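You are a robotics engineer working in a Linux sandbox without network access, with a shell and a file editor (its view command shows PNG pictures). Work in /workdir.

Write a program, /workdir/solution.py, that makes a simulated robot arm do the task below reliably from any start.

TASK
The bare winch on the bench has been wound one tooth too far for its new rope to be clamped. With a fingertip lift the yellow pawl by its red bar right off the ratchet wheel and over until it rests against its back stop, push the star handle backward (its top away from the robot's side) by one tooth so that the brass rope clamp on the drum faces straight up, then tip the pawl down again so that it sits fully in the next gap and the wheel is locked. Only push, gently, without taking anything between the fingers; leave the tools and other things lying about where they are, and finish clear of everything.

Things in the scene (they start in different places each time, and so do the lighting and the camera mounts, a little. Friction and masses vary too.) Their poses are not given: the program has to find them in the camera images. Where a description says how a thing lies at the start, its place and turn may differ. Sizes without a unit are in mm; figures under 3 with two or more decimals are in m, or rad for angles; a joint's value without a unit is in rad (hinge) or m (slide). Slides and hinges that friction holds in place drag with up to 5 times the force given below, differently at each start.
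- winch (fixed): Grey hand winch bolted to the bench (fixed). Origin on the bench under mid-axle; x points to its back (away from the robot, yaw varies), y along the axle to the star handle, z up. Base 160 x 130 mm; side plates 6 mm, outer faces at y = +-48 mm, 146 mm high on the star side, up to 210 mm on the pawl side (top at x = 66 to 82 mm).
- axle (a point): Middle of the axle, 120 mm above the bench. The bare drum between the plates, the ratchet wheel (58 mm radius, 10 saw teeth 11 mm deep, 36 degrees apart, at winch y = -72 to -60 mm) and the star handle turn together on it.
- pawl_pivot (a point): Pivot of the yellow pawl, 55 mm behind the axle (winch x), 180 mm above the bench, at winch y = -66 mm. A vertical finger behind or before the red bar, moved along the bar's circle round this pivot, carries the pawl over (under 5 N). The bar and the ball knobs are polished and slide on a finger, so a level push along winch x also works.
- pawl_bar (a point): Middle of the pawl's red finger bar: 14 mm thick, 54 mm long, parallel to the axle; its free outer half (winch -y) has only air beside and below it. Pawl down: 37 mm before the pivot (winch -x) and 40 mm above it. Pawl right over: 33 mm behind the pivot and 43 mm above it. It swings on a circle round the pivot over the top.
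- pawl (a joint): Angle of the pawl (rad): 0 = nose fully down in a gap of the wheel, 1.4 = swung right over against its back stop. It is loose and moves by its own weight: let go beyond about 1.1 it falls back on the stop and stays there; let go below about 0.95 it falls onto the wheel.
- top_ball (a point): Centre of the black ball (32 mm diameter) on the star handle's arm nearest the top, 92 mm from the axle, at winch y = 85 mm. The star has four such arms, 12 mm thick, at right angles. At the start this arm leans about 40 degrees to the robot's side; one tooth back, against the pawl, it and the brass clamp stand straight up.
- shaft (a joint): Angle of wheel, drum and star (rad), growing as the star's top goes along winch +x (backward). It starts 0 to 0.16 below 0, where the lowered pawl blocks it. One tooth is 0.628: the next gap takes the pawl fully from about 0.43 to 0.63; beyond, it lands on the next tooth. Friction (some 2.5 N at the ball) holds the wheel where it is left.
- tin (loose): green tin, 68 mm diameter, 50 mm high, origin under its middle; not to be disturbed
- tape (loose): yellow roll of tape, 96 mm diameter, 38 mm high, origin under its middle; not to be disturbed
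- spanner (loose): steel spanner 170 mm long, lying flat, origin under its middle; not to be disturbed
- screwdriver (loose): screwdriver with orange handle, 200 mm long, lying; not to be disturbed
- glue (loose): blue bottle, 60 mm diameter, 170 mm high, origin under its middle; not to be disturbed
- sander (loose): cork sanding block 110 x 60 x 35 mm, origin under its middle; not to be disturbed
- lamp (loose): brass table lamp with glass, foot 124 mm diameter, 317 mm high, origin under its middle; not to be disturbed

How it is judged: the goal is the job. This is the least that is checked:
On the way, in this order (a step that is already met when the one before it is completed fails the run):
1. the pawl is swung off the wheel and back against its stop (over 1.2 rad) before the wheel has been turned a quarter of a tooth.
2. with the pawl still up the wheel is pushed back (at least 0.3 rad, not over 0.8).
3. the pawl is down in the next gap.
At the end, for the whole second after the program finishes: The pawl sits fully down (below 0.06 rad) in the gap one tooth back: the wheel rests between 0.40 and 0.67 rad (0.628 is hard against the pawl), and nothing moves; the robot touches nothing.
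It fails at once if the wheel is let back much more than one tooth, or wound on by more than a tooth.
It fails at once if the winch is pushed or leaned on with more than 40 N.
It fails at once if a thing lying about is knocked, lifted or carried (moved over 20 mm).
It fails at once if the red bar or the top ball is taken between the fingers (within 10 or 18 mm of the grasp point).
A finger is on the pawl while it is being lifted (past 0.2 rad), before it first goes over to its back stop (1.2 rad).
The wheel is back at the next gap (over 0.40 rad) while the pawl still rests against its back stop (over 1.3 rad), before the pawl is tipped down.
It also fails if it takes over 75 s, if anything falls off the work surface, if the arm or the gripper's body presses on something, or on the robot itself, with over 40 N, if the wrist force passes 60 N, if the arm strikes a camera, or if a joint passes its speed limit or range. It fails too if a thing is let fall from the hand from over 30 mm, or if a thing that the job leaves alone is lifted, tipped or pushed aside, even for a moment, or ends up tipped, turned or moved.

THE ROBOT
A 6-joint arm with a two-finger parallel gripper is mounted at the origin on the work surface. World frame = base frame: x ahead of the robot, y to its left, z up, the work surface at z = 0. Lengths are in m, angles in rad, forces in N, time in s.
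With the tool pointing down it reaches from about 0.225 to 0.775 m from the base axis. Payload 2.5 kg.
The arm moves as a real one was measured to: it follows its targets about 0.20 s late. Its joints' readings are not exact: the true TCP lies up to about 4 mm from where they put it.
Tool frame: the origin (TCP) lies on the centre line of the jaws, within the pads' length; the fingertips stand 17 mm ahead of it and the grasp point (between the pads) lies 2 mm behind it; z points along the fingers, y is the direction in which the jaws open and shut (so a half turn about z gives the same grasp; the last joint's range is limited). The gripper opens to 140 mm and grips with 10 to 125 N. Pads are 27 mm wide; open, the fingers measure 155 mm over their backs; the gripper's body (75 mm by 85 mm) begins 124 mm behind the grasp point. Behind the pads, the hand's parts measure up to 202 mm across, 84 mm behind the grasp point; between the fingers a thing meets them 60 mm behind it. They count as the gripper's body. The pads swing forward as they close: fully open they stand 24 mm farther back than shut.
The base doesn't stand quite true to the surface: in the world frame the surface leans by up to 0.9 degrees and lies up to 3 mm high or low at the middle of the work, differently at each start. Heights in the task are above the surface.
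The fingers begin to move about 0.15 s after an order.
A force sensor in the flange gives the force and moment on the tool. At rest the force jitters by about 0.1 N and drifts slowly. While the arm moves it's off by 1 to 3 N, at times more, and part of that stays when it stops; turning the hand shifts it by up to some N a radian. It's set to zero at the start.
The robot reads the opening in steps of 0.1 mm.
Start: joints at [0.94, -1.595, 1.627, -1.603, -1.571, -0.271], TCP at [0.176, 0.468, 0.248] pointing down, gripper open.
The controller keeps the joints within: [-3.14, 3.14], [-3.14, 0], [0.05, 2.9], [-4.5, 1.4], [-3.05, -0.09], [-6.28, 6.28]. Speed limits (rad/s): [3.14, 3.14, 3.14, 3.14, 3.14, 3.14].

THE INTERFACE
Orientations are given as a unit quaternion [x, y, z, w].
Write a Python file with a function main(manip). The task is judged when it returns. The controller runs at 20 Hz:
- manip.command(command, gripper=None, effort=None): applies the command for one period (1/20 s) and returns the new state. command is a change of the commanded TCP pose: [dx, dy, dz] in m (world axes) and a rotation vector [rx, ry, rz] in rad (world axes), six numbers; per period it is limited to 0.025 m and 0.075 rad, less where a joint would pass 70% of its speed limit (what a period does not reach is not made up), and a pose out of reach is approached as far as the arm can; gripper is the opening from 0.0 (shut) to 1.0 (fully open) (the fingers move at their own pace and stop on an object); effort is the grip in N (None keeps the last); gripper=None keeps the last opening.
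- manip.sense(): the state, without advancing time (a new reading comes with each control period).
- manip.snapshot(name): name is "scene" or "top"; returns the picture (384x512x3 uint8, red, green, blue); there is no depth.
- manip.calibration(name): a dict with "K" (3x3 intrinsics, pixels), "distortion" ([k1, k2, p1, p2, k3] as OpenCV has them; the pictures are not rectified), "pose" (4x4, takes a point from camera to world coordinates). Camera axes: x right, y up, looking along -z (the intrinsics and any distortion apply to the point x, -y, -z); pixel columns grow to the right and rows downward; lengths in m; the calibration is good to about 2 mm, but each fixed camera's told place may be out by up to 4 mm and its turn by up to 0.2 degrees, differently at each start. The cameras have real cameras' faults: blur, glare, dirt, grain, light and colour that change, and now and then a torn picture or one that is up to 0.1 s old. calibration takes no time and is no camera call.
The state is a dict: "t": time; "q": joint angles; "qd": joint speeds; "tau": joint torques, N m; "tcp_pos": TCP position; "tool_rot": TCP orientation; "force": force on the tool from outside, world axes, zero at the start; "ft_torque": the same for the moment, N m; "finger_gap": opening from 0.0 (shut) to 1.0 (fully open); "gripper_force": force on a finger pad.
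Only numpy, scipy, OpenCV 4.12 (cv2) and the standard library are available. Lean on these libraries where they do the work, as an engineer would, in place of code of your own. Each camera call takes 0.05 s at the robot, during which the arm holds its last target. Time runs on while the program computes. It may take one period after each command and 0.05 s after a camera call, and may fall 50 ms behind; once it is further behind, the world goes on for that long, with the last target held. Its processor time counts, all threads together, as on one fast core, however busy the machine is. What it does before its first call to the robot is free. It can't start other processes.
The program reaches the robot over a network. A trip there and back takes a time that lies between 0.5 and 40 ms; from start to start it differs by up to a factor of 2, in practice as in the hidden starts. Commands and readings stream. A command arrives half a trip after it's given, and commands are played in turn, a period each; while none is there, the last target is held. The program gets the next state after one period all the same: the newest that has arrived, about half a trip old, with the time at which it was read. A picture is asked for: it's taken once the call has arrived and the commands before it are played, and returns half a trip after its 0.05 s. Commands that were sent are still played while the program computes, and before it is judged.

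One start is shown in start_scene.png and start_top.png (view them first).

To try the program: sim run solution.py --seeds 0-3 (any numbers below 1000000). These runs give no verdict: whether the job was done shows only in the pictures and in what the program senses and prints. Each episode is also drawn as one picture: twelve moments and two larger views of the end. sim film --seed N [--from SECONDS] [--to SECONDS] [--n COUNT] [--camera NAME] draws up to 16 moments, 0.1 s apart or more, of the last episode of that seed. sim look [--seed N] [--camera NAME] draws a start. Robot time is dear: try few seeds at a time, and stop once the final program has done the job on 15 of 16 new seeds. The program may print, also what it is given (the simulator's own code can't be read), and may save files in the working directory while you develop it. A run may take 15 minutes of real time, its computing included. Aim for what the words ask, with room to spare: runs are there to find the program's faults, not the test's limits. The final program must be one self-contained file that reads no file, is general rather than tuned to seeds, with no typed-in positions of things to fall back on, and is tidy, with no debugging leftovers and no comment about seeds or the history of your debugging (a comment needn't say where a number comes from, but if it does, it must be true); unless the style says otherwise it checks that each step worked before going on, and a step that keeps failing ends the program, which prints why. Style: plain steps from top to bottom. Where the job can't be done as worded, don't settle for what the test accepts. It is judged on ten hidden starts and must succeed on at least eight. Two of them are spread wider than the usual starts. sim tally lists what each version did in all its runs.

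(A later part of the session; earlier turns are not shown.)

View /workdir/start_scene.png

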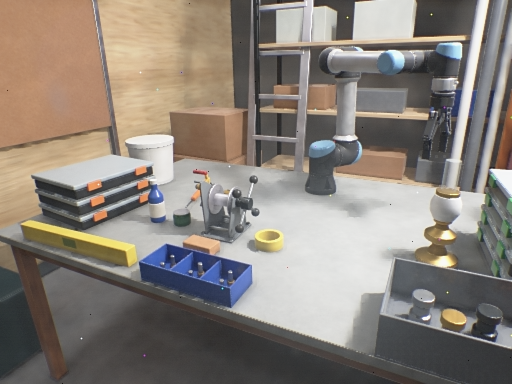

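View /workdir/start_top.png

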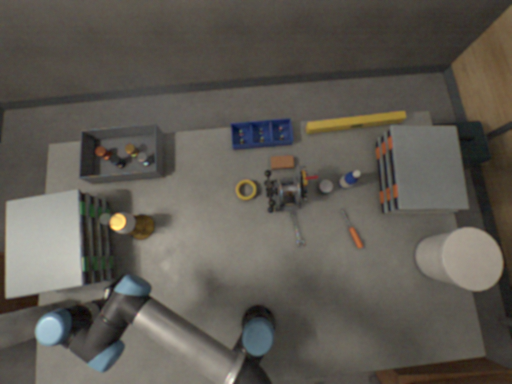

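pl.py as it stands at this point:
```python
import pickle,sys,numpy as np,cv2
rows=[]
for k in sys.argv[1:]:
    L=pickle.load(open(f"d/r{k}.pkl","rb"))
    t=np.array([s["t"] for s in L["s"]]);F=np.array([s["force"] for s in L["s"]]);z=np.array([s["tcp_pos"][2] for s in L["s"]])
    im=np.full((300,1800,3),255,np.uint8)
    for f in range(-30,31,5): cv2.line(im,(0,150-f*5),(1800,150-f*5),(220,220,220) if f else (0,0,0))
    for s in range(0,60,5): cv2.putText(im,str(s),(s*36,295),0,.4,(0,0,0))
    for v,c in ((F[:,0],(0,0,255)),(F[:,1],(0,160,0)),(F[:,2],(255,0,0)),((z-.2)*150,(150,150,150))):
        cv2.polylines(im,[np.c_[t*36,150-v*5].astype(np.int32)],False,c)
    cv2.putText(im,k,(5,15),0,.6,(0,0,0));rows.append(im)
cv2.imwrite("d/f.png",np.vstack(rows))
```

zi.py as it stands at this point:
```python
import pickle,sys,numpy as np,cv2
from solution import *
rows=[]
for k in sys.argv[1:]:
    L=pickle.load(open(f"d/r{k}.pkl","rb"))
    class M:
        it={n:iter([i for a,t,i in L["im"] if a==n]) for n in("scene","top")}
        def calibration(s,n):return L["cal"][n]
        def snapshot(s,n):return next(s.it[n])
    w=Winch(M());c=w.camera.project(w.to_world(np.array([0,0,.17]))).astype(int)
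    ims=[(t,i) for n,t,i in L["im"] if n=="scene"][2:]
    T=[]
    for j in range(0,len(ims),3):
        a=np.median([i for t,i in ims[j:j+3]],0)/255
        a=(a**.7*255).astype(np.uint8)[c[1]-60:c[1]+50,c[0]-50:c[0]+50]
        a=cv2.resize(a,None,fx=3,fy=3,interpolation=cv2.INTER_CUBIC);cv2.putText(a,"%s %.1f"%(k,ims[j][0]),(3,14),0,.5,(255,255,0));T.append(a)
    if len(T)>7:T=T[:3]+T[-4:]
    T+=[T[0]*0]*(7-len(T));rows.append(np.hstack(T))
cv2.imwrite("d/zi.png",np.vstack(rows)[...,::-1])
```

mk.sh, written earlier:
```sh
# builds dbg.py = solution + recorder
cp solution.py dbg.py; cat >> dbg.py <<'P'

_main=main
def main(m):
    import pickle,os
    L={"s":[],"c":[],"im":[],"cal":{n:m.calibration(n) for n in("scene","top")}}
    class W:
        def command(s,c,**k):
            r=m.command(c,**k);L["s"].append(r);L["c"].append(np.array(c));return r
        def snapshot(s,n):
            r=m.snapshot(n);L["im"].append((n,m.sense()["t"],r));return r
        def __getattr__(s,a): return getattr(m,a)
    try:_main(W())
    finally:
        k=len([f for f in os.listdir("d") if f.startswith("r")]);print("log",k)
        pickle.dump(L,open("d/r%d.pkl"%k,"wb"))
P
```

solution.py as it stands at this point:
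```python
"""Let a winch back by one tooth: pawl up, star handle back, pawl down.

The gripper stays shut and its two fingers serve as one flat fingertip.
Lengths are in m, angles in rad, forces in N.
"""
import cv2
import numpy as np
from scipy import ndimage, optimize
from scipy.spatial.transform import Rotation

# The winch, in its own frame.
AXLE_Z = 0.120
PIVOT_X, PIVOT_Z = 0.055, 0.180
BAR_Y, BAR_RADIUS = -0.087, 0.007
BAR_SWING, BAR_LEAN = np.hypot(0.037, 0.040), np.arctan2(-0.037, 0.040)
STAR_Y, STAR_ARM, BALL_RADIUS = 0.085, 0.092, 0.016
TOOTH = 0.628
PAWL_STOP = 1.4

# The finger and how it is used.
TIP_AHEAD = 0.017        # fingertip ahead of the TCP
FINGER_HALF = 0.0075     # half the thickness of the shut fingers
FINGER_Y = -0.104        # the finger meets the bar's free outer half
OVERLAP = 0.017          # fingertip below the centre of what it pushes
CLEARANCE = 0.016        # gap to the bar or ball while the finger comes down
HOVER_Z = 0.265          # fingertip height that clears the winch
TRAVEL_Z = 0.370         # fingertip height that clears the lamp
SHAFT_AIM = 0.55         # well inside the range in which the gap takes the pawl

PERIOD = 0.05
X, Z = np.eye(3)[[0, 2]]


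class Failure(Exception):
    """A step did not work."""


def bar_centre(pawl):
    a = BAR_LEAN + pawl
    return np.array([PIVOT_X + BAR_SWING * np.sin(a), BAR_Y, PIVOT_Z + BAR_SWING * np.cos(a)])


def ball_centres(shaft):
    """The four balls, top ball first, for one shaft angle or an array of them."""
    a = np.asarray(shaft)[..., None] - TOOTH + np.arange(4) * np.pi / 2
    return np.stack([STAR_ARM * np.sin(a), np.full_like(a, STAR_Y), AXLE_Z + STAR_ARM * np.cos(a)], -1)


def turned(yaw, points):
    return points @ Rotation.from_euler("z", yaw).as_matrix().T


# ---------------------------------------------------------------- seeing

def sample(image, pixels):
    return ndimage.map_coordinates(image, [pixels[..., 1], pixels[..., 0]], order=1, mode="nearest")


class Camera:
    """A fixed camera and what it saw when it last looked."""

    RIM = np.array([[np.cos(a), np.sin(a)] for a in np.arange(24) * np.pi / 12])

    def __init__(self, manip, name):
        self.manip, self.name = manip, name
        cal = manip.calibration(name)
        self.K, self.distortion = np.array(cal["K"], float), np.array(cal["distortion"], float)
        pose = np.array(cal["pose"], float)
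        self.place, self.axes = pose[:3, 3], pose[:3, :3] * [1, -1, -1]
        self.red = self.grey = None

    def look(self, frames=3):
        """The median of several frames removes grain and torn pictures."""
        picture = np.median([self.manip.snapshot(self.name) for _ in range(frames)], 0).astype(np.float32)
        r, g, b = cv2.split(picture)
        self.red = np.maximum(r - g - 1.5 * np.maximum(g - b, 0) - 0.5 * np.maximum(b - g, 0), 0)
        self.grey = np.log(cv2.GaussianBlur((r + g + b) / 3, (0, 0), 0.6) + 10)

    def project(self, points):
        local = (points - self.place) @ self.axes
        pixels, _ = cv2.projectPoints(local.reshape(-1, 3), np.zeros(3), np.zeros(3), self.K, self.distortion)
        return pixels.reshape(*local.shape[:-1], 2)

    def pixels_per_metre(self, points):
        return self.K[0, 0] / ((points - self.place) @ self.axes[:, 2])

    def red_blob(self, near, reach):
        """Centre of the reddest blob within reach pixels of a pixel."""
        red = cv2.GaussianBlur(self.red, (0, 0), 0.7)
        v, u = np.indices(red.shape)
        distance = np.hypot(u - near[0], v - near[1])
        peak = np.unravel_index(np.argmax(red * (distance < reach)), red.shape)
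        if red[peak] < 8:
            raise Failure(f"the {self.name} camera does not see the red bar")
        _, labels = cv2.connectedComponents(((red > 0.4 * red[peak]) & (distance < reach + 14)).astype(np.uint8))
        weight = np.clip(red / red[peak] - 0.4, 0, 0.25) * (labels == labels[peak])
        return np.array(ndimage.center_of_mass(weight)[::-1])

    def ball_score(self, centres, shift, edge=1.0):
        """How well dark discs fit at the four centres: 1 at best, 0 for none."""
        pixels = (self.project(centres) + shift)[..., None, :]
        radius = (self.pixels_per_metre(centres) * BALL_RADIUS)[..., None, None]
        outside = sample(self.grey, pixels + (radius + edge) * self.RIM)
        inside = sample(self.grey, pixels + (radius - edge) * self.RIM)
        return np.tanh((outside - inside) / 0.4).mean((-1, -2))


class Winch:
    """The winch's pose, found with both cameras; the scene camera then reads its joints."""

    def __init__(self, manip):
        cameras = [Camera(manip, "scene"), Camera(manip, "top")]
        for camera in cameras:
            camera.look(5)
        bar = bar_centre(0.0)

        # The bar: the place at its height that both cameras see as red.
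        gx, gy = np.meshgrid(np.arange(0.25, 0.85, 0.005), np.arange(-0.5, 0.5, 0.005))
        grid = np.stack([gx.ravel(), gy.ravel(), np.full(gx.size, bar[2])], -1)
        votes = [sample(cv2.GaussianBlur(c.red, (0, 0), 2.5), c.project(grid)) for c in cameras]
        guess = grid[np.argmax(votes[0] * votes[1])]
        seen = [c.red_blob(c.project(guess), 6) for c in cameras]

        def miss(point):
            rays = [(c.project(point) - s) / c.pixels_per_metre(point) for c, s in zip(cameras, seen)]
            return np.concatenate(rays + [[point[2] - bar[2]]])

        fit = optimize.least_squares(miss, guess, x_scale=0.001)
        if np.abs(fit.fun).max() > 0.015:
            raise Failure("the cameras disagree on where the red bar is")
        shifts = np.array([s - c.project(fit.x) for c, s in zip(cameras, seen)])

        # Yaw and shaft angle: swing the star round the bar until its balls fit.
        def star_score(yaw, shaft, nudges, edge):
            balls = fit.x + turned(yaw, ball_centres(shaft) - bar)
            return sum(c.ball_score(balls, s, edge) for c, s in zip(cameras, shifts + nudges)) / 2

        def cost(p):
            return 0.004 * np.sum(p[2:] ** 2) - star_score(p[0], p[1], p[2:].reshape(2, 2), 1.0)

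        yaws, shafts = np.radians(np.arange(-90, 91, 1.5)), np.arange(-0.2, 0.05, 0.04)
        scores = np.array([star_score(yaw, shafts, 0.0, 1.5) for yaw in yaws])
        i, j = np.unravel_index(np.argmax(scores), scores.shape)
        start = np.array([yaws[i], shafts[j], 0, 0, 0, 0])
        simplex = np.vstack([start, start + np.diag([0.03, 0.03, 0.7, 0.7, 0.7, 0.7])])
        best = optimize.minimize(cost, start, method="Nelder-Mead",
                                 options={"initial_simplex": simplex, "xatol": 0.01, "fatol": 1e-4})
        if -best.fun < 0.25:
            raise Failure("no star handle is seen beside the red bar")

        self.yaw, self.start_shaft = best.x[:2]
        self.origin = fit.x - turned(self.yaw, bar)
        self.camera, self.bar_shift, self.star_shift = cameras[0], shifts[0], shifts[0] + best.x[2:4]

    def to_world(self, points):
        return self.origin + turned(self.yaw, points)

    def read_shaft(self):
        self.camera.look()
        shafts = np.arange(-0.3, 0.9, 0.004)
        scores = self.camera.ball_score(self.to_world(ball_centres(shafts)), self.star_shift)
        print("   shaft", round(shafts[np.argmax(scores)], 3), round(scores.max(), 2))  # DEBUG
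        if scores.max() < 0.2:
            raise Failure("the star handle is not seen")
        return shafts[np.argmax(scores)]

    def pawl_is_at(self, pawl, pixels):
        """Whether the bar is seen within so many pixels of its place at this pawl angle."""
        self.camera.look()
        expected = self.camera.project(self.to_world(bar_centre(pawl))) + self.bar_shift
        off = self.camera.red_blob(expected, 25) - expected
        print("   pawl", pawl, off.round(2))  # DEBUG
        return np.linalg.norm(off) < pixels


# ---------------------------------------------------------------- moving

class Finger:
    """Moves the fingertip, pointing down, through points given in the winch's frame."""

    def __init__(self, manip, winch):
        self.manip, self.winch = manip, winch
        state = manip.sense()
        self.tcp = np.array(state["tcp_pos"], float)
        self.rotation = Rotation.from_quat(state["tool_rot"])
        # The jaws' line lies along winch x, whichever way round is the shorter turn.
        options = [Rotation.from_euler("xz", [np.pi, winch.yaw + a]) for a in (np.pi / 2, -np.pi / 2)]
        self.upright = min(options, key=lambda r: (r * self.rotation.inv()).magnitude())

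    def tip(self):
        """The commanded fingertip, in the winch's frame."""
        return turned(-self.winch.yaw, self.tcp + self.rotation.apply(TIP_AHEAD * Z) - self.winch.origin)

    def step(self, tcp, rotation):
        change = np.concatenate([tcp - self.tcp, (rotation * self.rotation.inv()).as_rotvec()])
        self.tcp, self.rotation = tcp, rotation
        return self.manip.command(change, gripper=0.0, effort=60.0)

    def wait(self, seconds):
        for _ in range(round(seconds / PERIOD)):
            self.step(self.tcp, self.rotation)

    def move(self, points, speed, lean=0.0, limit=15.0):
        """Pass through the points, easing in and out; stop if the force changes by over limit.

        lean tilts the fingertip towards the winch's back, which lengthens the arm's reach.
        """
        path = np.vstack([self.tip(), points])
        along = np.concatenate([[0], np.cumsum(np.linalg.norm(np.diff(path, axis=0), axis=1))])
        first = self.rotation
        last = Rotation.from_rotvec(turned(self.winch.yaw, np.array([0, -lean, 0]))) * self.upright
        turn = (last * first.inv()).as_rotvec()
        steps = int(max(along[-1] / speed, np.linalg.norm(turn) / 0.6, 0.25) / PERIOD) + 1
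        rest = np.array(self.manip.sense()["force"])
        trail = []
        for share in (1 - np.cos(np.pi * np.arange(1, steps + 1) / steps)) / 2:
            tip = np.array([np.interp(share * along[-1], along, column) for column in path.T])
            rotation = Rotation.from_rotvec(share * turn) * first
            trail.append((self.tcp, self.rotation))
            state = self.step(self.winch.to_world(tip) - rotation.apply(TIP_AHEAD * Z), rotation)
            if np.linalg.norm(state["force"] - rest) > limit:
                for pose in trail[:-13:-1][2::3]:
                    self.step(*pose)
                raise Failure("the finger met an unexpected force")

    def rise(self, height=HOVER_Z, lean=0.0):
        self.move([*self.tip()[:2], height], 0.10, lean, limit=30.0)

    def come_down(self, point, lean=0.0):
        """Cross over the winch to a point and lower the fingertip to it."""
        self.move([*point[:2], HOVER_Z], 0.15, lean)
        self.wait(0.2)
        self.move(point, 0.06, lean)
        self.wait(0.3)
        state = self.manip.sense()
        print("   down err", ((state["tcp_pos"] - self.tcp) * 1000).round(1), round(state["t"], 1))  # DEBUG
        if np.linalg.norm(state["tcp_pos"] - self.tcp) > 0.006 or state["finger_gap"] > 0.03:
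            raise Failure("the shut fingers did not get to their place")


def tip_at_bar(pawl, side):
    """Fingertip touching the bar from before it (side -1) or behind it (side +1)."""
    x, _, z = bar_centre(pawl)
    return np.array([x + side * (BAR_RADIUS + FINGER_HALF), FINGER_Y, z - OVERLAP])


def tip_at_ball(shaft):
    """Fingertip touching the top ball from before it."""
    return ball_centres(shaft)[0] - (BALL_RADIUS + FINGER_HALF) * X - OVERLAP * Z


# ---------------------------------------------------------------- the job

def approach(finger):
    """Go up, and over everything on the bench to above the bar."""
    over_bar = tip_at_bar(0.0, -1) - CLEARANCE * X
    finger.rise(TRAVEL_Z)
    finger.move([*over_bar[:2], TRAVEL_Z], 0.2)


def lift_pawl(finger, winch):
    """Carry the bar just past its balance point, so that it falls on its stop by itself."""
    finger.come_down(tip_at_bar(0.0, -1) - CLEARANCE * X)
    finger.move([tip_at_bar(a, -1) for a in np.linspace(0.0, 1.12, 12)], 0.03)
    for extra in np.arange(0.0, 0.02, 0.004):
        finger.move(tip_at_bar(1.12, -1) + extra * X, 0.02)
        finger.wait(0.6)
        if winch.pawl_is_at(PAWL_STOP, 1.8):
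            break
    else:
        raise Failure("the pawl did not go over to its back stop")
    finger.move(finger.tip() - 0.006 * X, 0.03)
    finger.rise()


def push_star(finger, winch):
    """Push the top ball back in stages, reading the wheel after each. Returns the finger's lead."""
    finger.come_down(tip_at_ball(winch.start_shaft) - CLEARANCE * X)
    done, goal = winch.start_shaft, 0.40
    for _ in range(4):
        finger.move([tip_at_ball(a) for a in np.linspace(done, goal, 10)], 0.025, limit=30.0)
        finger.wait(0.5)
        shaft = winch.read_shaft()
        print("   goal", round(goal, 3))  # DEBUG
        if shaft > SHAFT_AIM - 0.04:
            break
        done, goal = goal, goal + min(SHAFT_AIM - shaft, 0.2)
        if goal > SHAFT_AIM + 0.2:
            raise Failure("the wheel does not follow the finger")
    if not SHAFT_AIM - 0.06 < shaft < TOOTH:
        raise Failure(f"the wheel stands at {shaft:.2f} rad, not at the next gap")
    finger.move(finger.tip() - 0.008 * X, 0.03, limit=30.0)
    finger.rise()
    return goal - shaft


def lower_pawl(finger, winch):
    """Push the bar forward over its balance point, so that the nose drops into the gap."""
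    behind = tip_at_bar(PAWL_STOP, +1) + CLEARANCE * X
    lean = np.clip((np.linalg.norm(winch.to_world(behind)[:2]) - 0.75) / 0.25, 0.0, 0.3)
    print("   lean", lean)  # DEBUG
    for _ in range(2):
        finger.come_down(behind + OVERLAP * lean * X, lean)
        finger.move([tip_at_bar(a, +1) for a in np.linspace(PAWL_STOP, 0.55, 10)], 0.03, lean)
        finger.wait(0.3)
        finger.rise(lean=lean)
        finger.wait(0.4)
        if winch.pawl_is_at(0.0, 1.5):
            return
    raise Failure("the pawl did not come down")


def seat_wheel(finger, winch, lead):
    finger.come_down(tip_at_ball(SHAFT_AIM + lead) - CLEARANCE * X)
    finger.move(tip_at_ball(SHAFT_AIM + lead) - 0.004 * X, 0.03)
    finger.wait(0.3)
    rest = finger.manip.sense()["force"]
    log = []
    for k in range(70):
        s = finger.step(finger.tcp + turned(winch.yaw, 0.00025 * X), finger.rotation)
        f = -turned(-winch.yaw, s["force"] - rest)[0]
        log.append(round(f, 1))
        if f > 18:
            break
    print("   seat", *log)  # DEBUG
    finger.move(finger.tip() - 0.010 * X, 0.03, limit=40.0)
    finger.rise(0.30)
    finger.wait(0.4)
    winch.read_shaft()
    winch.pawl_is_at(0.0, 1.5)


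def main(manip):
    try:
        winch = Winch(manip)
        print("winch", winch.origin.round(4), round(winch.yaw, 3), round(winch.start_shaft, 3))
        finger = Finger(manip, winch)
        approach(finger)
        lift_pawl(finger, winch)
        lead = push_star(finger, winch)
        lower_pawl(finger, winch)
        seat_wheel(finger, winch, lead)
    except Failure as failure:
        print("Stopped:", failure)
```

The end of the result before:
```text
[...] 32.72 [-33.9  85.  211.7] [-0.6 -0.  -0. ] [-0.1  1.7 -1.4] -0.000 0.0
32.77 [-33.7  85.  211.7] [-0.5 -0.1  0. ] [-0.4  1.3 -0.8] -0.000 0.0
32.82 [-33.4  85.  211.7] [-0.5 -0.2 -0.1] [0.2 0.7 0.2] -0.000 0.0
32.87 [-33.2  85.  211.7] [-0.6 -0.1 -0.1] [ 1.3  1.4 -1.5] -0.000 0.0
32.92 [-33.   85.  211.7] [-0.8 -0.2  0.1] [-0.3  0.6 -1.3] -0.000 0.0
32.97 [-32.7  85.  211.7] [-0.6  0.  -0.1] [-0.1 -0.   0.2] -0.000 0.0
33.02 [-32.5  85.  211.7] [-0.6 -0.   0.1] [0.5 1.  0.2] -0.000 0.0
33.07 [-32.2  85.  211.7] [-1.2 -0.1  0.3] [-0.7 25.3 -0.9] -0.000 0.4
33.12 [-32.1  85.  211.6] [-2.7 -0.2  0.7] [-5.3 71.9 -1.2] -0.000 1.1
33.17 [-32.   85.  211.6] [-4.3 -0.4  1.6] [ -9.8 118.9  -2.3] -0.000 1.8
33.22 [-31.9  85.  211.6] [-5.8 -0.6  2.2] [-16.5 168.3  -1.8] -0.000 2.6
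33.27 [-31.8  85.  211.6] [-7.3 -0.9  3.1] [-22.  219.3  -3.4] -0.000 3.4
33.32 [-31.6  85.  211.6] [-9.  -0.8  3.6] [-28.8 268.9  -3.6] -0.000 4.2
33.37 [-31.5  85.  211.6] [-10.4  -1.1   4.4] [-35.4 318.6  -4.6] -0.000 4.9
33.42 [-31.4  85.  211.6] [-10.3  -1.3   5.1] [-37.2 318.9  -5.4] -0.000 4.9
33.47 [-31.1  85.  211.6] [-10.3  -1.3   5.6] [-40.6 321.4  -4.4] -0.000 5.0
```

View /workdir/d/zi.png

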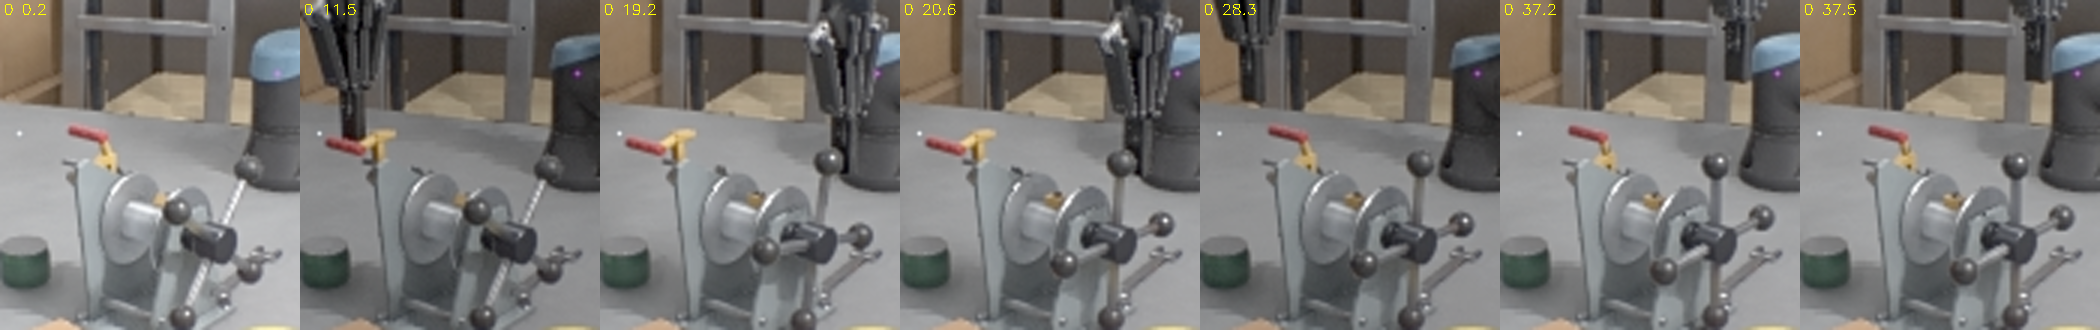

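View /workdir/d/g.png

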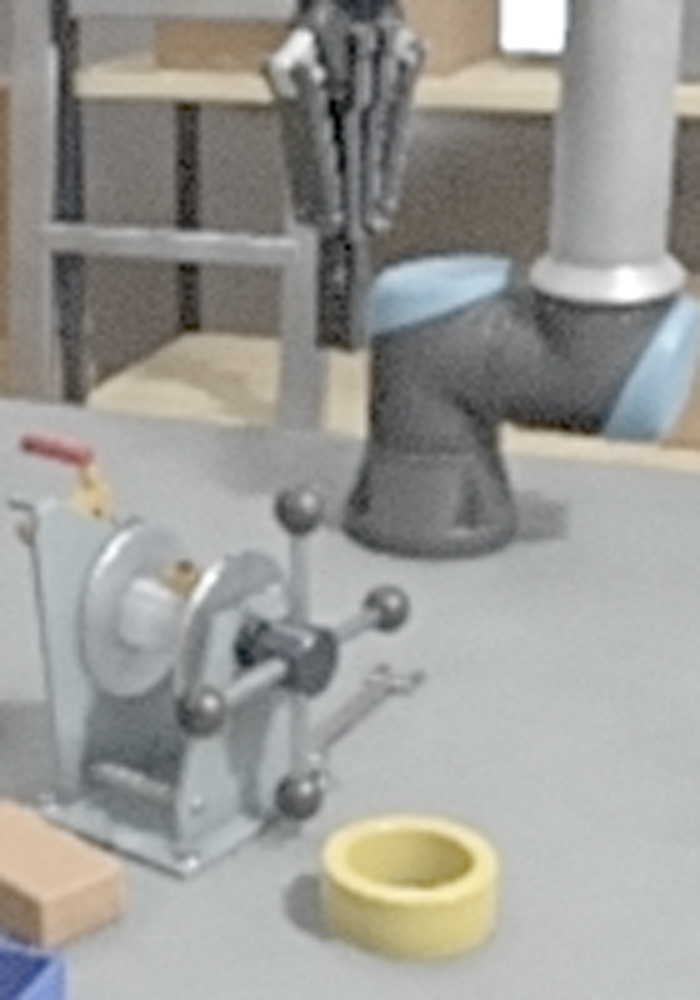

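```bash
cd /workdir; python3 - <<'E'
s=open("solution.py").read()
s=s.replace('''OVERLAP = 0.017          # fingertip below the centre of what it pushes
''','''BAR_OVERLAP = 0.017      # fingertip below the bar's centre
BALL_OVERLAP = 0.013     # fingertip below the ball's centre when the star is upright
BALL_CLIMB = 0.023       # extra rise per rad of the star, so that friction helps the ball upward
''')
s=s.replace('''        """Centre of the reddest blob within reach pixels of a pixel."""''','''        """Centre of the reddest blob near a pixel; None if there is nothing red."""''')
s=s.replace("def red_blob(self, near, reach):","def red_blob(self, near):").replace("(distance < reach))","(distance < 6))").replace("distance < reach + 14","distance < 20")
s=s.replace('''            raise Failure(f"the {self.name} camera does not see the red bar")
''','''            return None
''')
s=s.replace('''        seen = [c.red_blob(c.project(guess), 6) for c in cameras]
''','''        seen = [c.red_blob(c.project(guess)) for c in cameras]
        if any(s is None for s in seen):
            raise Failure("the red bar is not seen by both cameras")
''')
a=s.index("    def pawl_is_at");b=s.index("# ---------------------------------------------------------------- moving")
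s=s[:a]+'''    def pawl_is_at(self, pawl, pixels):
        """Whether the bar is seen within so many pixels of its place at this pawl angle."""
        expected = self.camera.project(self.to_world(bar_centre(pawl))) + self.bar_shift
        for _ in range(2):
            self.camera.look()
            seen = self.camera.red_blob(expected)
            print("   pawl", pawl, None if seen is None else (seen - expected).round(2))  # DEBUG
            if seen is not None and np.linalg.norm(seen - expected) < pixels:
                return True
        return False


'''+s[b:]
s=s.replace('''def bar_centre(pawl):''','''def retried(step):
    """Give a step three tries."""
    for _ in range(2):
        try:
            return step()
        except Failure as failure:
            print("Trying again:", failure)
    return step()


def bar_centre(pawl):''')
a=s.index("    def rise(self")
s=s[:a]+'''    def force(self):
        """The force that opposes a push along winch x."""
        return -turned(-self.winch.yaw, np.array(self.manip.sense()["force"]))[0]

    def feel(self, travel, speed, force):
        """Creep along travel until the force has risen by so much, and stop there. False if it never does."""
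        rest = self.force()
        steps = round(np.linalg.norm(travel) / speed / PERIOD)
        for _ in range(steps):
            state = self.step(self.tcp + turned(self.winch.yaw, travel / steps), self.rotation)
            if self.force() - rest > force:
                self.step(np.array(state["tcp_pos"], float), self.rotation)
                return True
        return False

'''+s[a:]
s=s.replace('''        print("   down err", ((state["tcp_pos"] - self.tcp) * 1000).round(1), round(state["t"], 1))  # DEBUG
''','')
s=s.replace("z - OVERLAP])","z - BAR_OVERLAP])").replace("behind + OVERLAP","behind + BAR_OVERLAP")
s=s.replace('''    return ball_centres(shaft)[0] - (BALL_RADIUS + FINGER_HALF) * X - OVERLAP * Z''','''    overlap = BALL_OVERLAP + BALL_CLIMB * (TOOTH - shaft)
    return ball_centres(shaft)[0] - (BALL_RADIUS + FINGER_HALF) * X - overlap * Z''')
s=s.replace("PAWL_STOP, 1.8","PAWL_STOP, 2.5")
a=s.index("def push_star");b=s.index("def lower_pawl")
s=s[:a]+'''def push_star(finger, winch):
    """Find the top ball by touch and carry it back to the next gap.

    Returns the fingertip's place on the ball and the force that turns the wheel.
    """
    done, goal = winch.start_shaft, SHAFT_AIM
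    finger.come_down(tip_at_ball(done) - CLEARANCE * X)
    rest = finger.force()
    if not finger.feel(2 * CLEARANCE * X, 0.008, 3.0):
        raise Failure("the finger did not meet the top ball")
    offset = finger.tip() - tip_at_ball(done)
    print("   offset", (offset * 1000).round(1))  # DEBUG
    for _ in range(3):
        finger.move([tip_at_ball(a) + offset for a in np.linspace(done, goal, 12)], 0.025, limit=30.0)
        finger.wait(0.4)
        shaft = retried(winch.read_shaft)
        if shaft > SHAFT_AIM - 0.06:
            break
        done, goal = goal, goal + min(SHAFT_AIM - shaft, 0.08)
    if not SHAFT_AIM - 0.06 < shaft < TOOTH:
        raise Failure(f"the wheel stands at {shaft:.2f} rad, not at the next gap")
    on_ball, drag = finger.tip(), finger.force() - rest
    print("   drag", round(drag, 1))  # DEBUG
    finger.move(on_ball - 0.008 * X, 0.03, limit=30.0)
    finger.rise()
    return on_ball, drag


'''+s[b:]
a=s.index("def seat_wheel")
s=s[:a]+'''def seat_wheel(finger, winch, on_ball, drag):
    """Ease the wheel up to the pawl: the clamp then faces straight up, and the lock is proved."""
    finger.come_down(on_ball - 0.008 * X)
    finger.move(on_ball - 0.004 * X, 0.02)
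    finger.wait(0.3)
    locked = finger.feel(0.020 * X + 0.004 * Z, 0.004, max(drag, 2.5) + 4.0)
    print("   seat", ((finger.tip() - on_ball) * 1000).round(1))  # DEBUG
    finger.move(finger.tip() - 0.010 * X, 0.03, limit=30.0)
    finger.rise(PARK_Z)
    finger.wait(0.4)
    if not locked:
        raise Failure("the pawl does not hold the wheel")


def check_result(winch):
    shaft = winch.read_shaft()
    if abs(shaft - TOOTH) > 0.05:
        raise Failure(f"the wheel ended at {shaft:.2f} rad, not one tooth back")
    if not winch.pawl_is_at(0.0, 1.0):
        raise Failure("the pawl is not fully down")
    print(f"Done: the wheel is locked at {shaft:.2f} rad.")


def main(manip):
    finger = None
    try:
        winch = retried(lambda: Winch(manip))
        print("winch", winch.origin.round(4), round(winch.yaw, 3), round(winch.start_shaft, 3))  # DEBUG
        finger = Finger(manip, winch)
        approach(finger)
        lift_pawl(finger, winch)
        on_ball, drag = push_star(finger, winch)
        lower_pawl(finger, winch)
        seat_wheel(finger, winch, on_ball, drag)
        retried(lambda: check_result(winch))
    except Failure as failure:
        print("Stopped:", failure)
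        if finger is not None:
            finger.move([*finger.tip()[:2], max(finger.tip()[2], PARK_Z)], 0.05, limit=np.inf)
'''
s=s.replace('''TRAVEL_Z = 0.370 ''','''PARK_Z = 0.300           # fingertip height at the end
TRAVEL_Z = 0.370 ''')
open("solution.py","w").write(s)
E
sh mk.sh; sim run dbg.py --seeds 0,3,11 || sim run dbg.py --seeds 0; python3 pl.py 1 2 3;python3 zi.py 1 2 3 >/dev/null
```

View /workdir/d/f.png

View /workdir/d/zi.png

```text
seed 0: ran (40.85 s, 0.14 s of it while the program computed)
  peaks (forces smoothed over 0.04 s; joint_speed as a share of its limit): {'wrist_N': 14.17, 'joint_speed': 0.27}
  printed:
    winch [0.622  0.0759 0.0055] 0.436 -0.095
       pawl 1.4 [-0.6  -0.31]
       offset [-4.  -0.  -0.1]
       shaft 0.516 0.52
       drag 8.2
       lean 0.09650026926397182
       pawl 0.0 [-0.36  0.03]
       seat [10.1  0.1  2.8]
       shaft 0.64 0.52
       pawl 0.0 [-0.2   0.13]
    Done: the wheel is locked at 0.64 rad.
    log 3
seed 3: ran (40.6 s, 0.21 s of it while the program computed)
  peaks (forces smoothed over 0.04 s; joint_speed as a share of its limit): {'wrist_N': 11.62, 'joint_speed': 0.27}
  printed:
    winch [ 0.4928  0.0129 -0.0017] -0.044 -0.086
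       pawl 1.4 [-0.18 -0.58]
       offset [-2.2  0.  -0.1]
       shaft 0.512 0.42
       drag 4.8
       lean 0.0
       pawl 0.0 [0.02 0.04]
       seat [9.3 0.  2.6]
       shaft 0.628 0.49
       pawl 0.0 [-0.05 -0.01]
    Done: the wheel is locked at 0.63 rad.
    log 1
seed 11: ran (42.3 s, 0.24 s of it while the program computed)
  peaks (forces smoothed over 0.04 s; joint_speed as a share of its limit): {'wrist_N': 16.18, 'joint_speed': 0.33}
  printed:
    winch [ 0.4619 -0.1278 -0.0026] -0.779 -0.143
       pawl 1.4 [-0.44 -0.54]
       offset [-1.   0.  -0.1]
       shaft 0.512 0.66
       drag 9.1
       lean 0.0
       pawl 0.0 [0.04 0.08]
       seat [11.4  0.1  3.2]
       shaft 0.644 0.71
       pawl 0.0 [-0.02  0.08]
    Done: the wheel is locked at 0.64 rad.
    log 2
seed 0 drawn, picture: /workdir/pics/film_18_0.png
seed 3 drawn, picture: /workdir/pics/film_18_3.png
seed 11 drawn, picture: /workdir/pics/film_18_11.png
3 run
```

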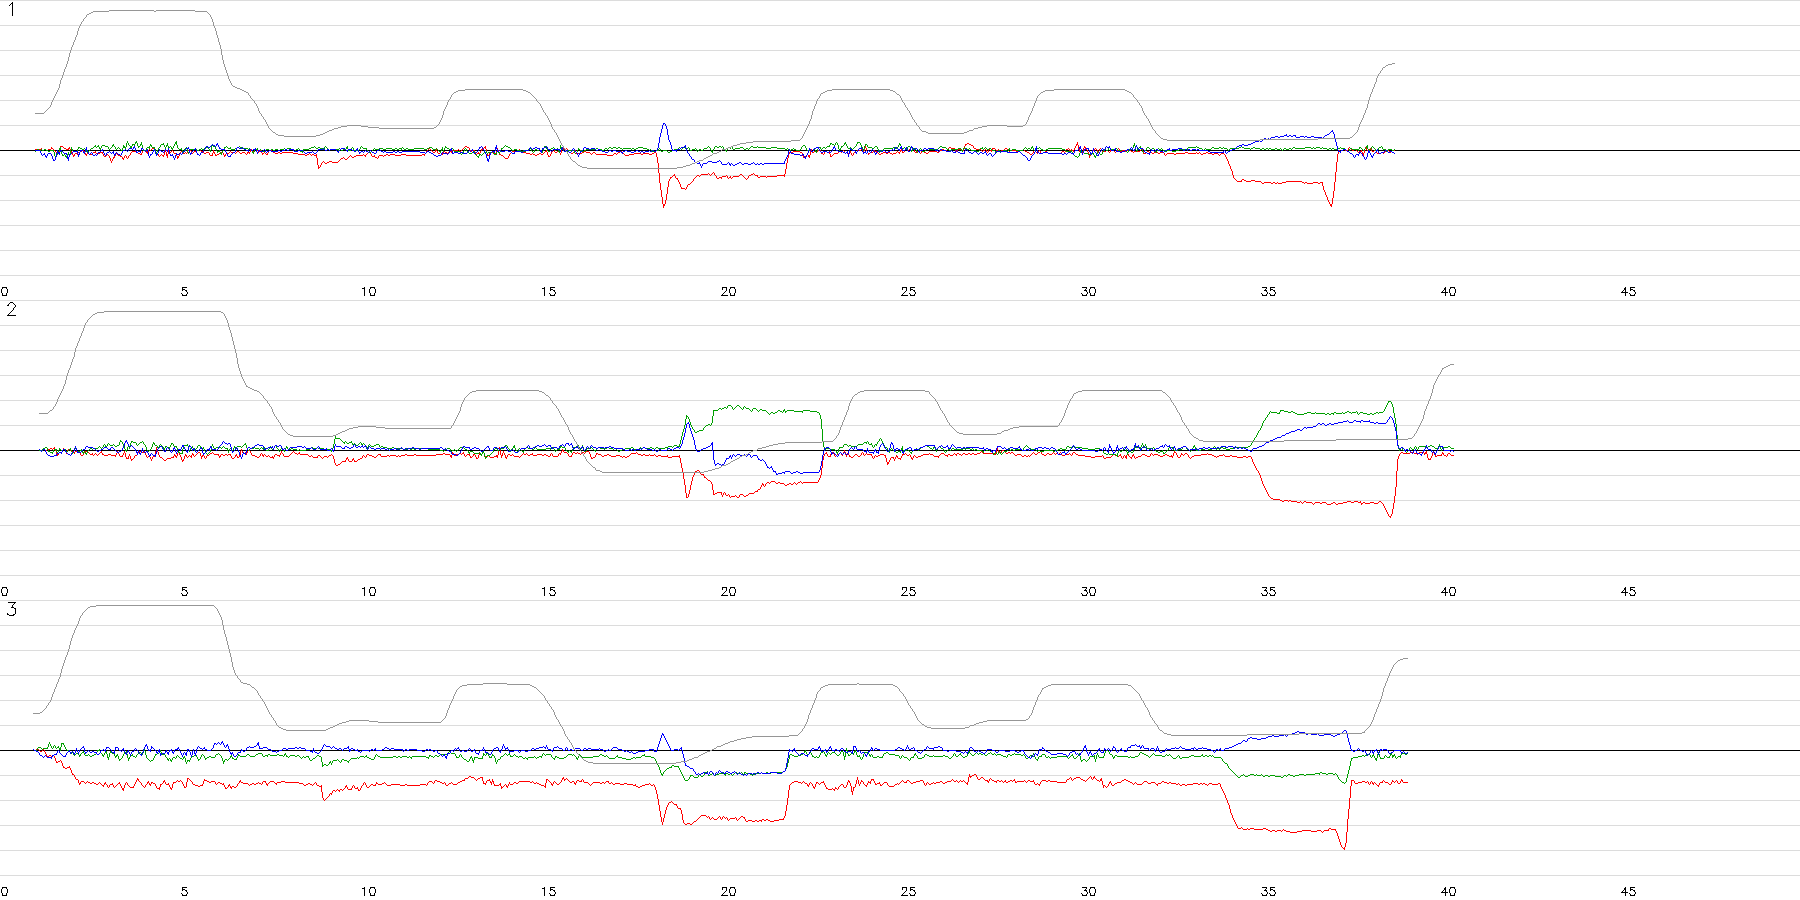

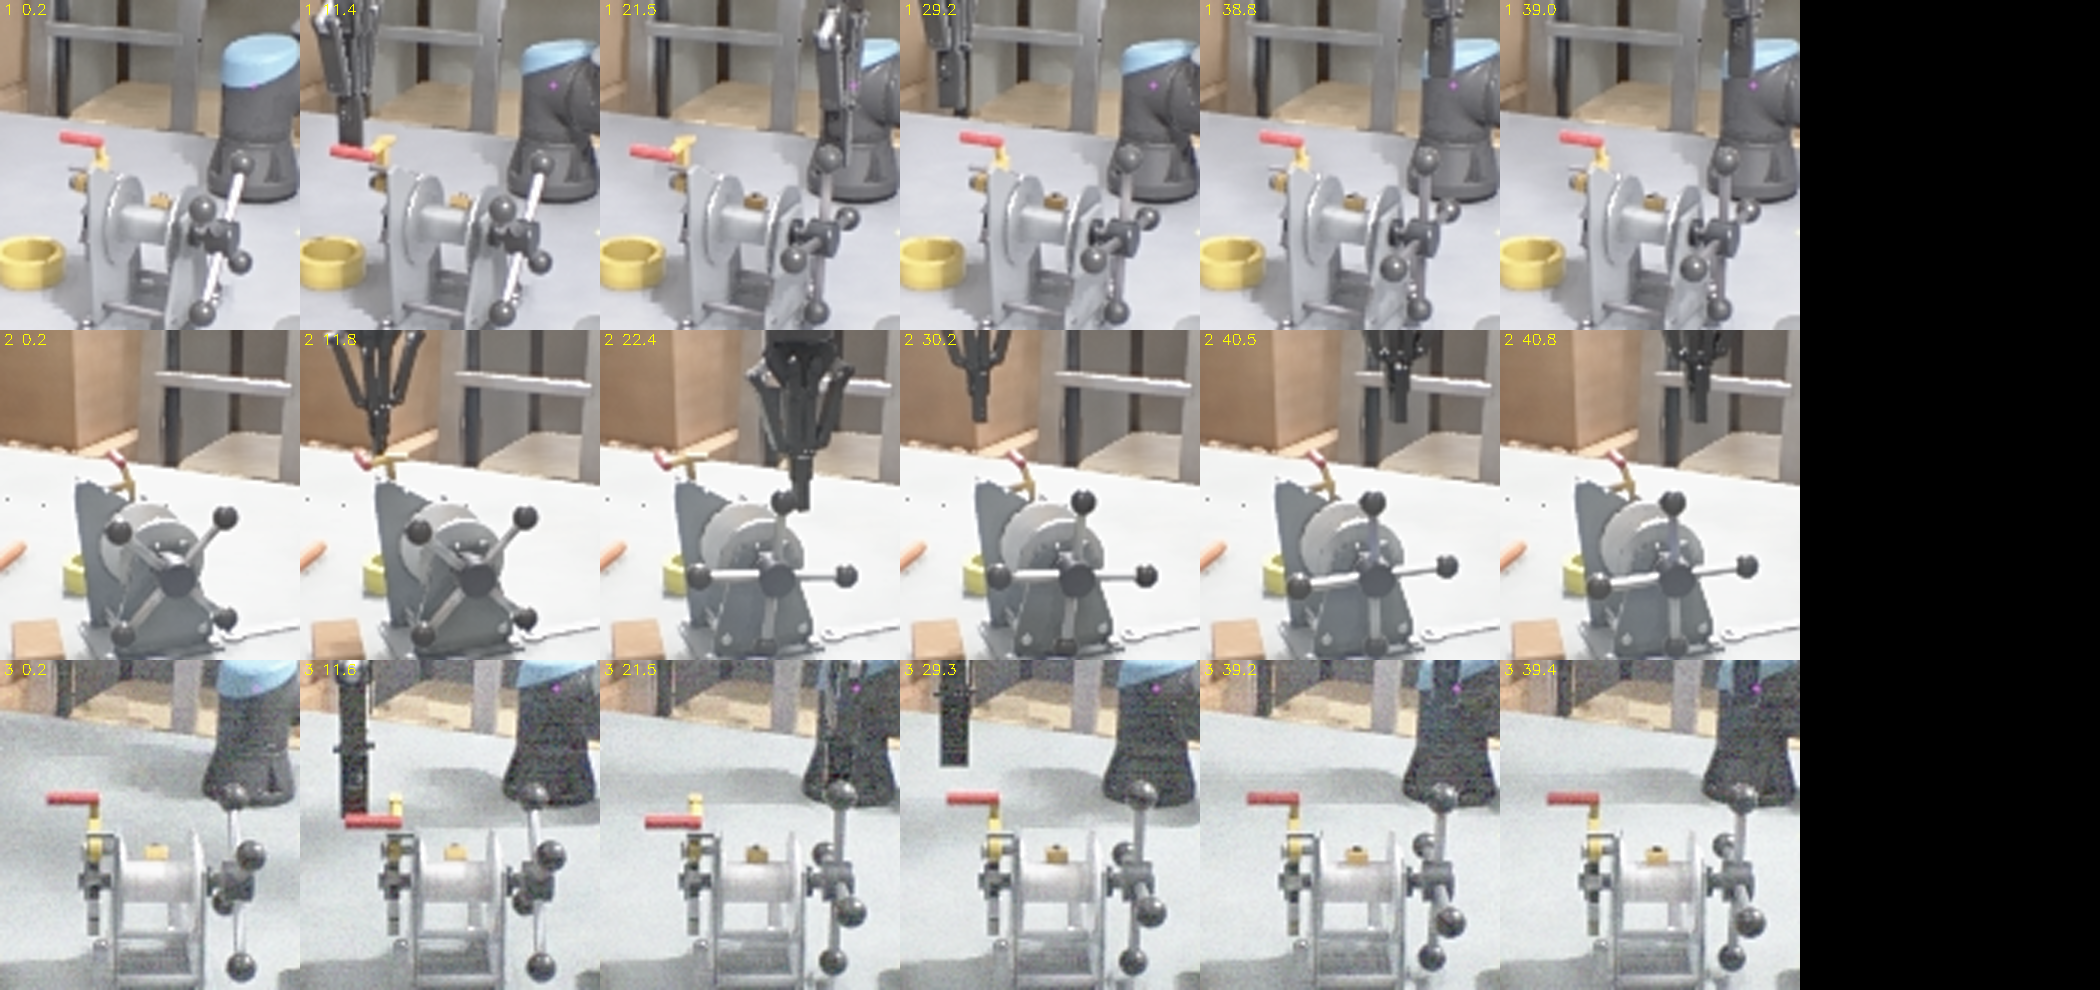

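```bash
cd /workdir; python3 - <<'E'
s=open("solution.py").read()
s=s.replace("limit=15.0","limit=20.0").replace("HOVER_Z = 0.265","HOVER_Z = 0.275")
s=s.replace('''SHAFT_AIM = 0.55         # well inside the range in which the gap takes the pawl
''','''SHAFT_AIM = 0.57         # the arm gives a little, so the wheel stops somewhat short of this
SHAFT_GOOD = (0.48, 0.61)  # well inside the range in which the gap takes the pawl
''')
s=s.replace('''    for _ in range(3):
        finger.move([tip_at_ball''','''    for _ in range(4):
        finger.move([tip_at_ball''')
s=s.replace("if shaft > SHAFT_AIM - 0.06:","if shaft > SHAFT_GOOD[0]:").replace("SHAFT_AIM - 0.06 < shaft < TOOTH","SHAFT_GOOD[0] < shaft < SHAFT_GOOD[1]")
s=s.replace("SHAFT_GOOD = (0.48, 0.61)  # well inside the range in which the gap takes the pawl","SHAFT_LOW = 0.48         # from here to one tooth the gap surely takes the pawl")
s=s.replace("SHAFT_GOOD[0]","SHAFT_LOW").replace("SHAFT_GOOD[1]","TOOTH")
s=s.replace("goal + min(SHAFT_AIM - shaft, 0.08)","goal + 0.06")
a=s.index("    finger.come_down(on_ball - 0.008");b=s.index("def check_result")
s=s[:a]+'''    finger.come_down(on_ball - 0.008 * X - 0.006 * Z)
    finger.move(on_ball - 0.004 * X - 0.004 * Z, 0.02)
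    finger.wait(0.3)
    for force in (1.2 * max(drag, 2.5) + 4.0, 5.0):
        locked = finger.feel(0.020 * X + 0.009 * Z, 0.004, force)
        print("   seat", ((finger.tip() - on_ball) * 1000).round(1))  # DEBUG
        finger.wait(0.3)
        if not locked or retried(winch.read_shaft) > TOOTH - 0.04:
            break
    finger.move(finger.tip() - 0.010 * X, 0.03, limit=30.0)
    finger.rise(PARK_Z)
    finger.wait(0.4)
    if not locked:
        raise Failure("the pawl does not hold the wheel")


'''+s[b:]
s=s.replace('''    finger.rise()


def push_star''','''    finger.rise()
    print("The pawl rests on its back stop.")


def push_star''')
s=s.replace('''    print("   drag", round(drag, 1))  # DEBUG
''','''    print(f"The wheel is back at {shaft:.2f} rad; it turns with {drag:.0f} N.")
''')
s=s.replace('''        if winch.pawl_is_at(0.0, 1.5):
            return''','''        if winch.pawl_is_at(0.0, 1.5):
            print("The pawl is down.")
            return''')
s=s.replace('''        print("winch", winch.origin.round(4), round(winch.yaw, 3), round(winch.start_shaft, 3))  # DEBUG
''','''        print(f"The winch is at {winch.origin[:2].round(3)} m, turned {winch.yaw:.2f} rad.")
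''')
open("solution.py","w").write(s)
E
sh mk.sh; sed -i 's|^    print("   lean", lean).*|    lean = 0.3|' dbg.py; sim run dbg.py --seeds 1,7; python3 pl.py 4 5;python3 zi.py 4 5 >/dev/null
```

View /workdir/d/f.png

View /workdir/d/zi.png

```text
seed 1: ran (42.73 s, 0.11 s of it while the program computed)
  peaks (forces smoothed over 0.04 s; joint_speed as a share of its limit): {'wrist_N': 11.61, 'joint_speed': 0.28}
  printed:
    The winch is at [0.587 0.199] m, turned 0.47 rad.
       pawl 1.4 [-1.12 -0.06]
    The pawl rests on its back stop.
       offset [-5.3  0.  -0.1]
       shaft 0.52 0.53
    The wheel is back at 0.52 rad; it turns with 3 N.
       pawl 0.0 [-0.23 -0.14]
    The pawl is down.
       seat [11.   0.   2.5]
       shaft 0.644 0.54
       shaft 0.644 0.57
       pawl 0.0 [-0.06 -0.15]
    Done: the wheel is locked at 0.64 rad.
    log 5
seed 7: ran (44.87 s, 0.16 s of it while the program computed)
  peaks (forces smoothed over 0.04 s; joint_speed as a share of its limit): {'wrist_N': 15.79, 'joint_speed': 0.21}
  printed:
    The winch is at [0.552 0.182] m, turned 0.10 rad.
       pawl 1.4 [ 0.69 -4.62]
       pawl 1.4 [ 0.69 -4.62]
       pawl 1.4 [-0.39 -0.23]
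    The pawl rests on its back stop.
       offset [-0.   0.  -0.1]
       shaft 0.512 0.63
    The wheel is back at 0.51 rad; it turns with 8 N.
       pawl 0.0 [0.15 0.  ]
    The pawl is down.
       seat [11.   0.1  2.3]
       shaft 0.648 0.64
       shaft 0.648 0.71
       pawl 0.0 [0.02 0.  ]
    Done: the wheel is locked at 0.65 rad.
    log 4
seed 1 drawn, picture: /workdir/pics/film_20_1.png
seed 7 drawn, picture: /workdir/pics/film_20_7.png
2 run
```

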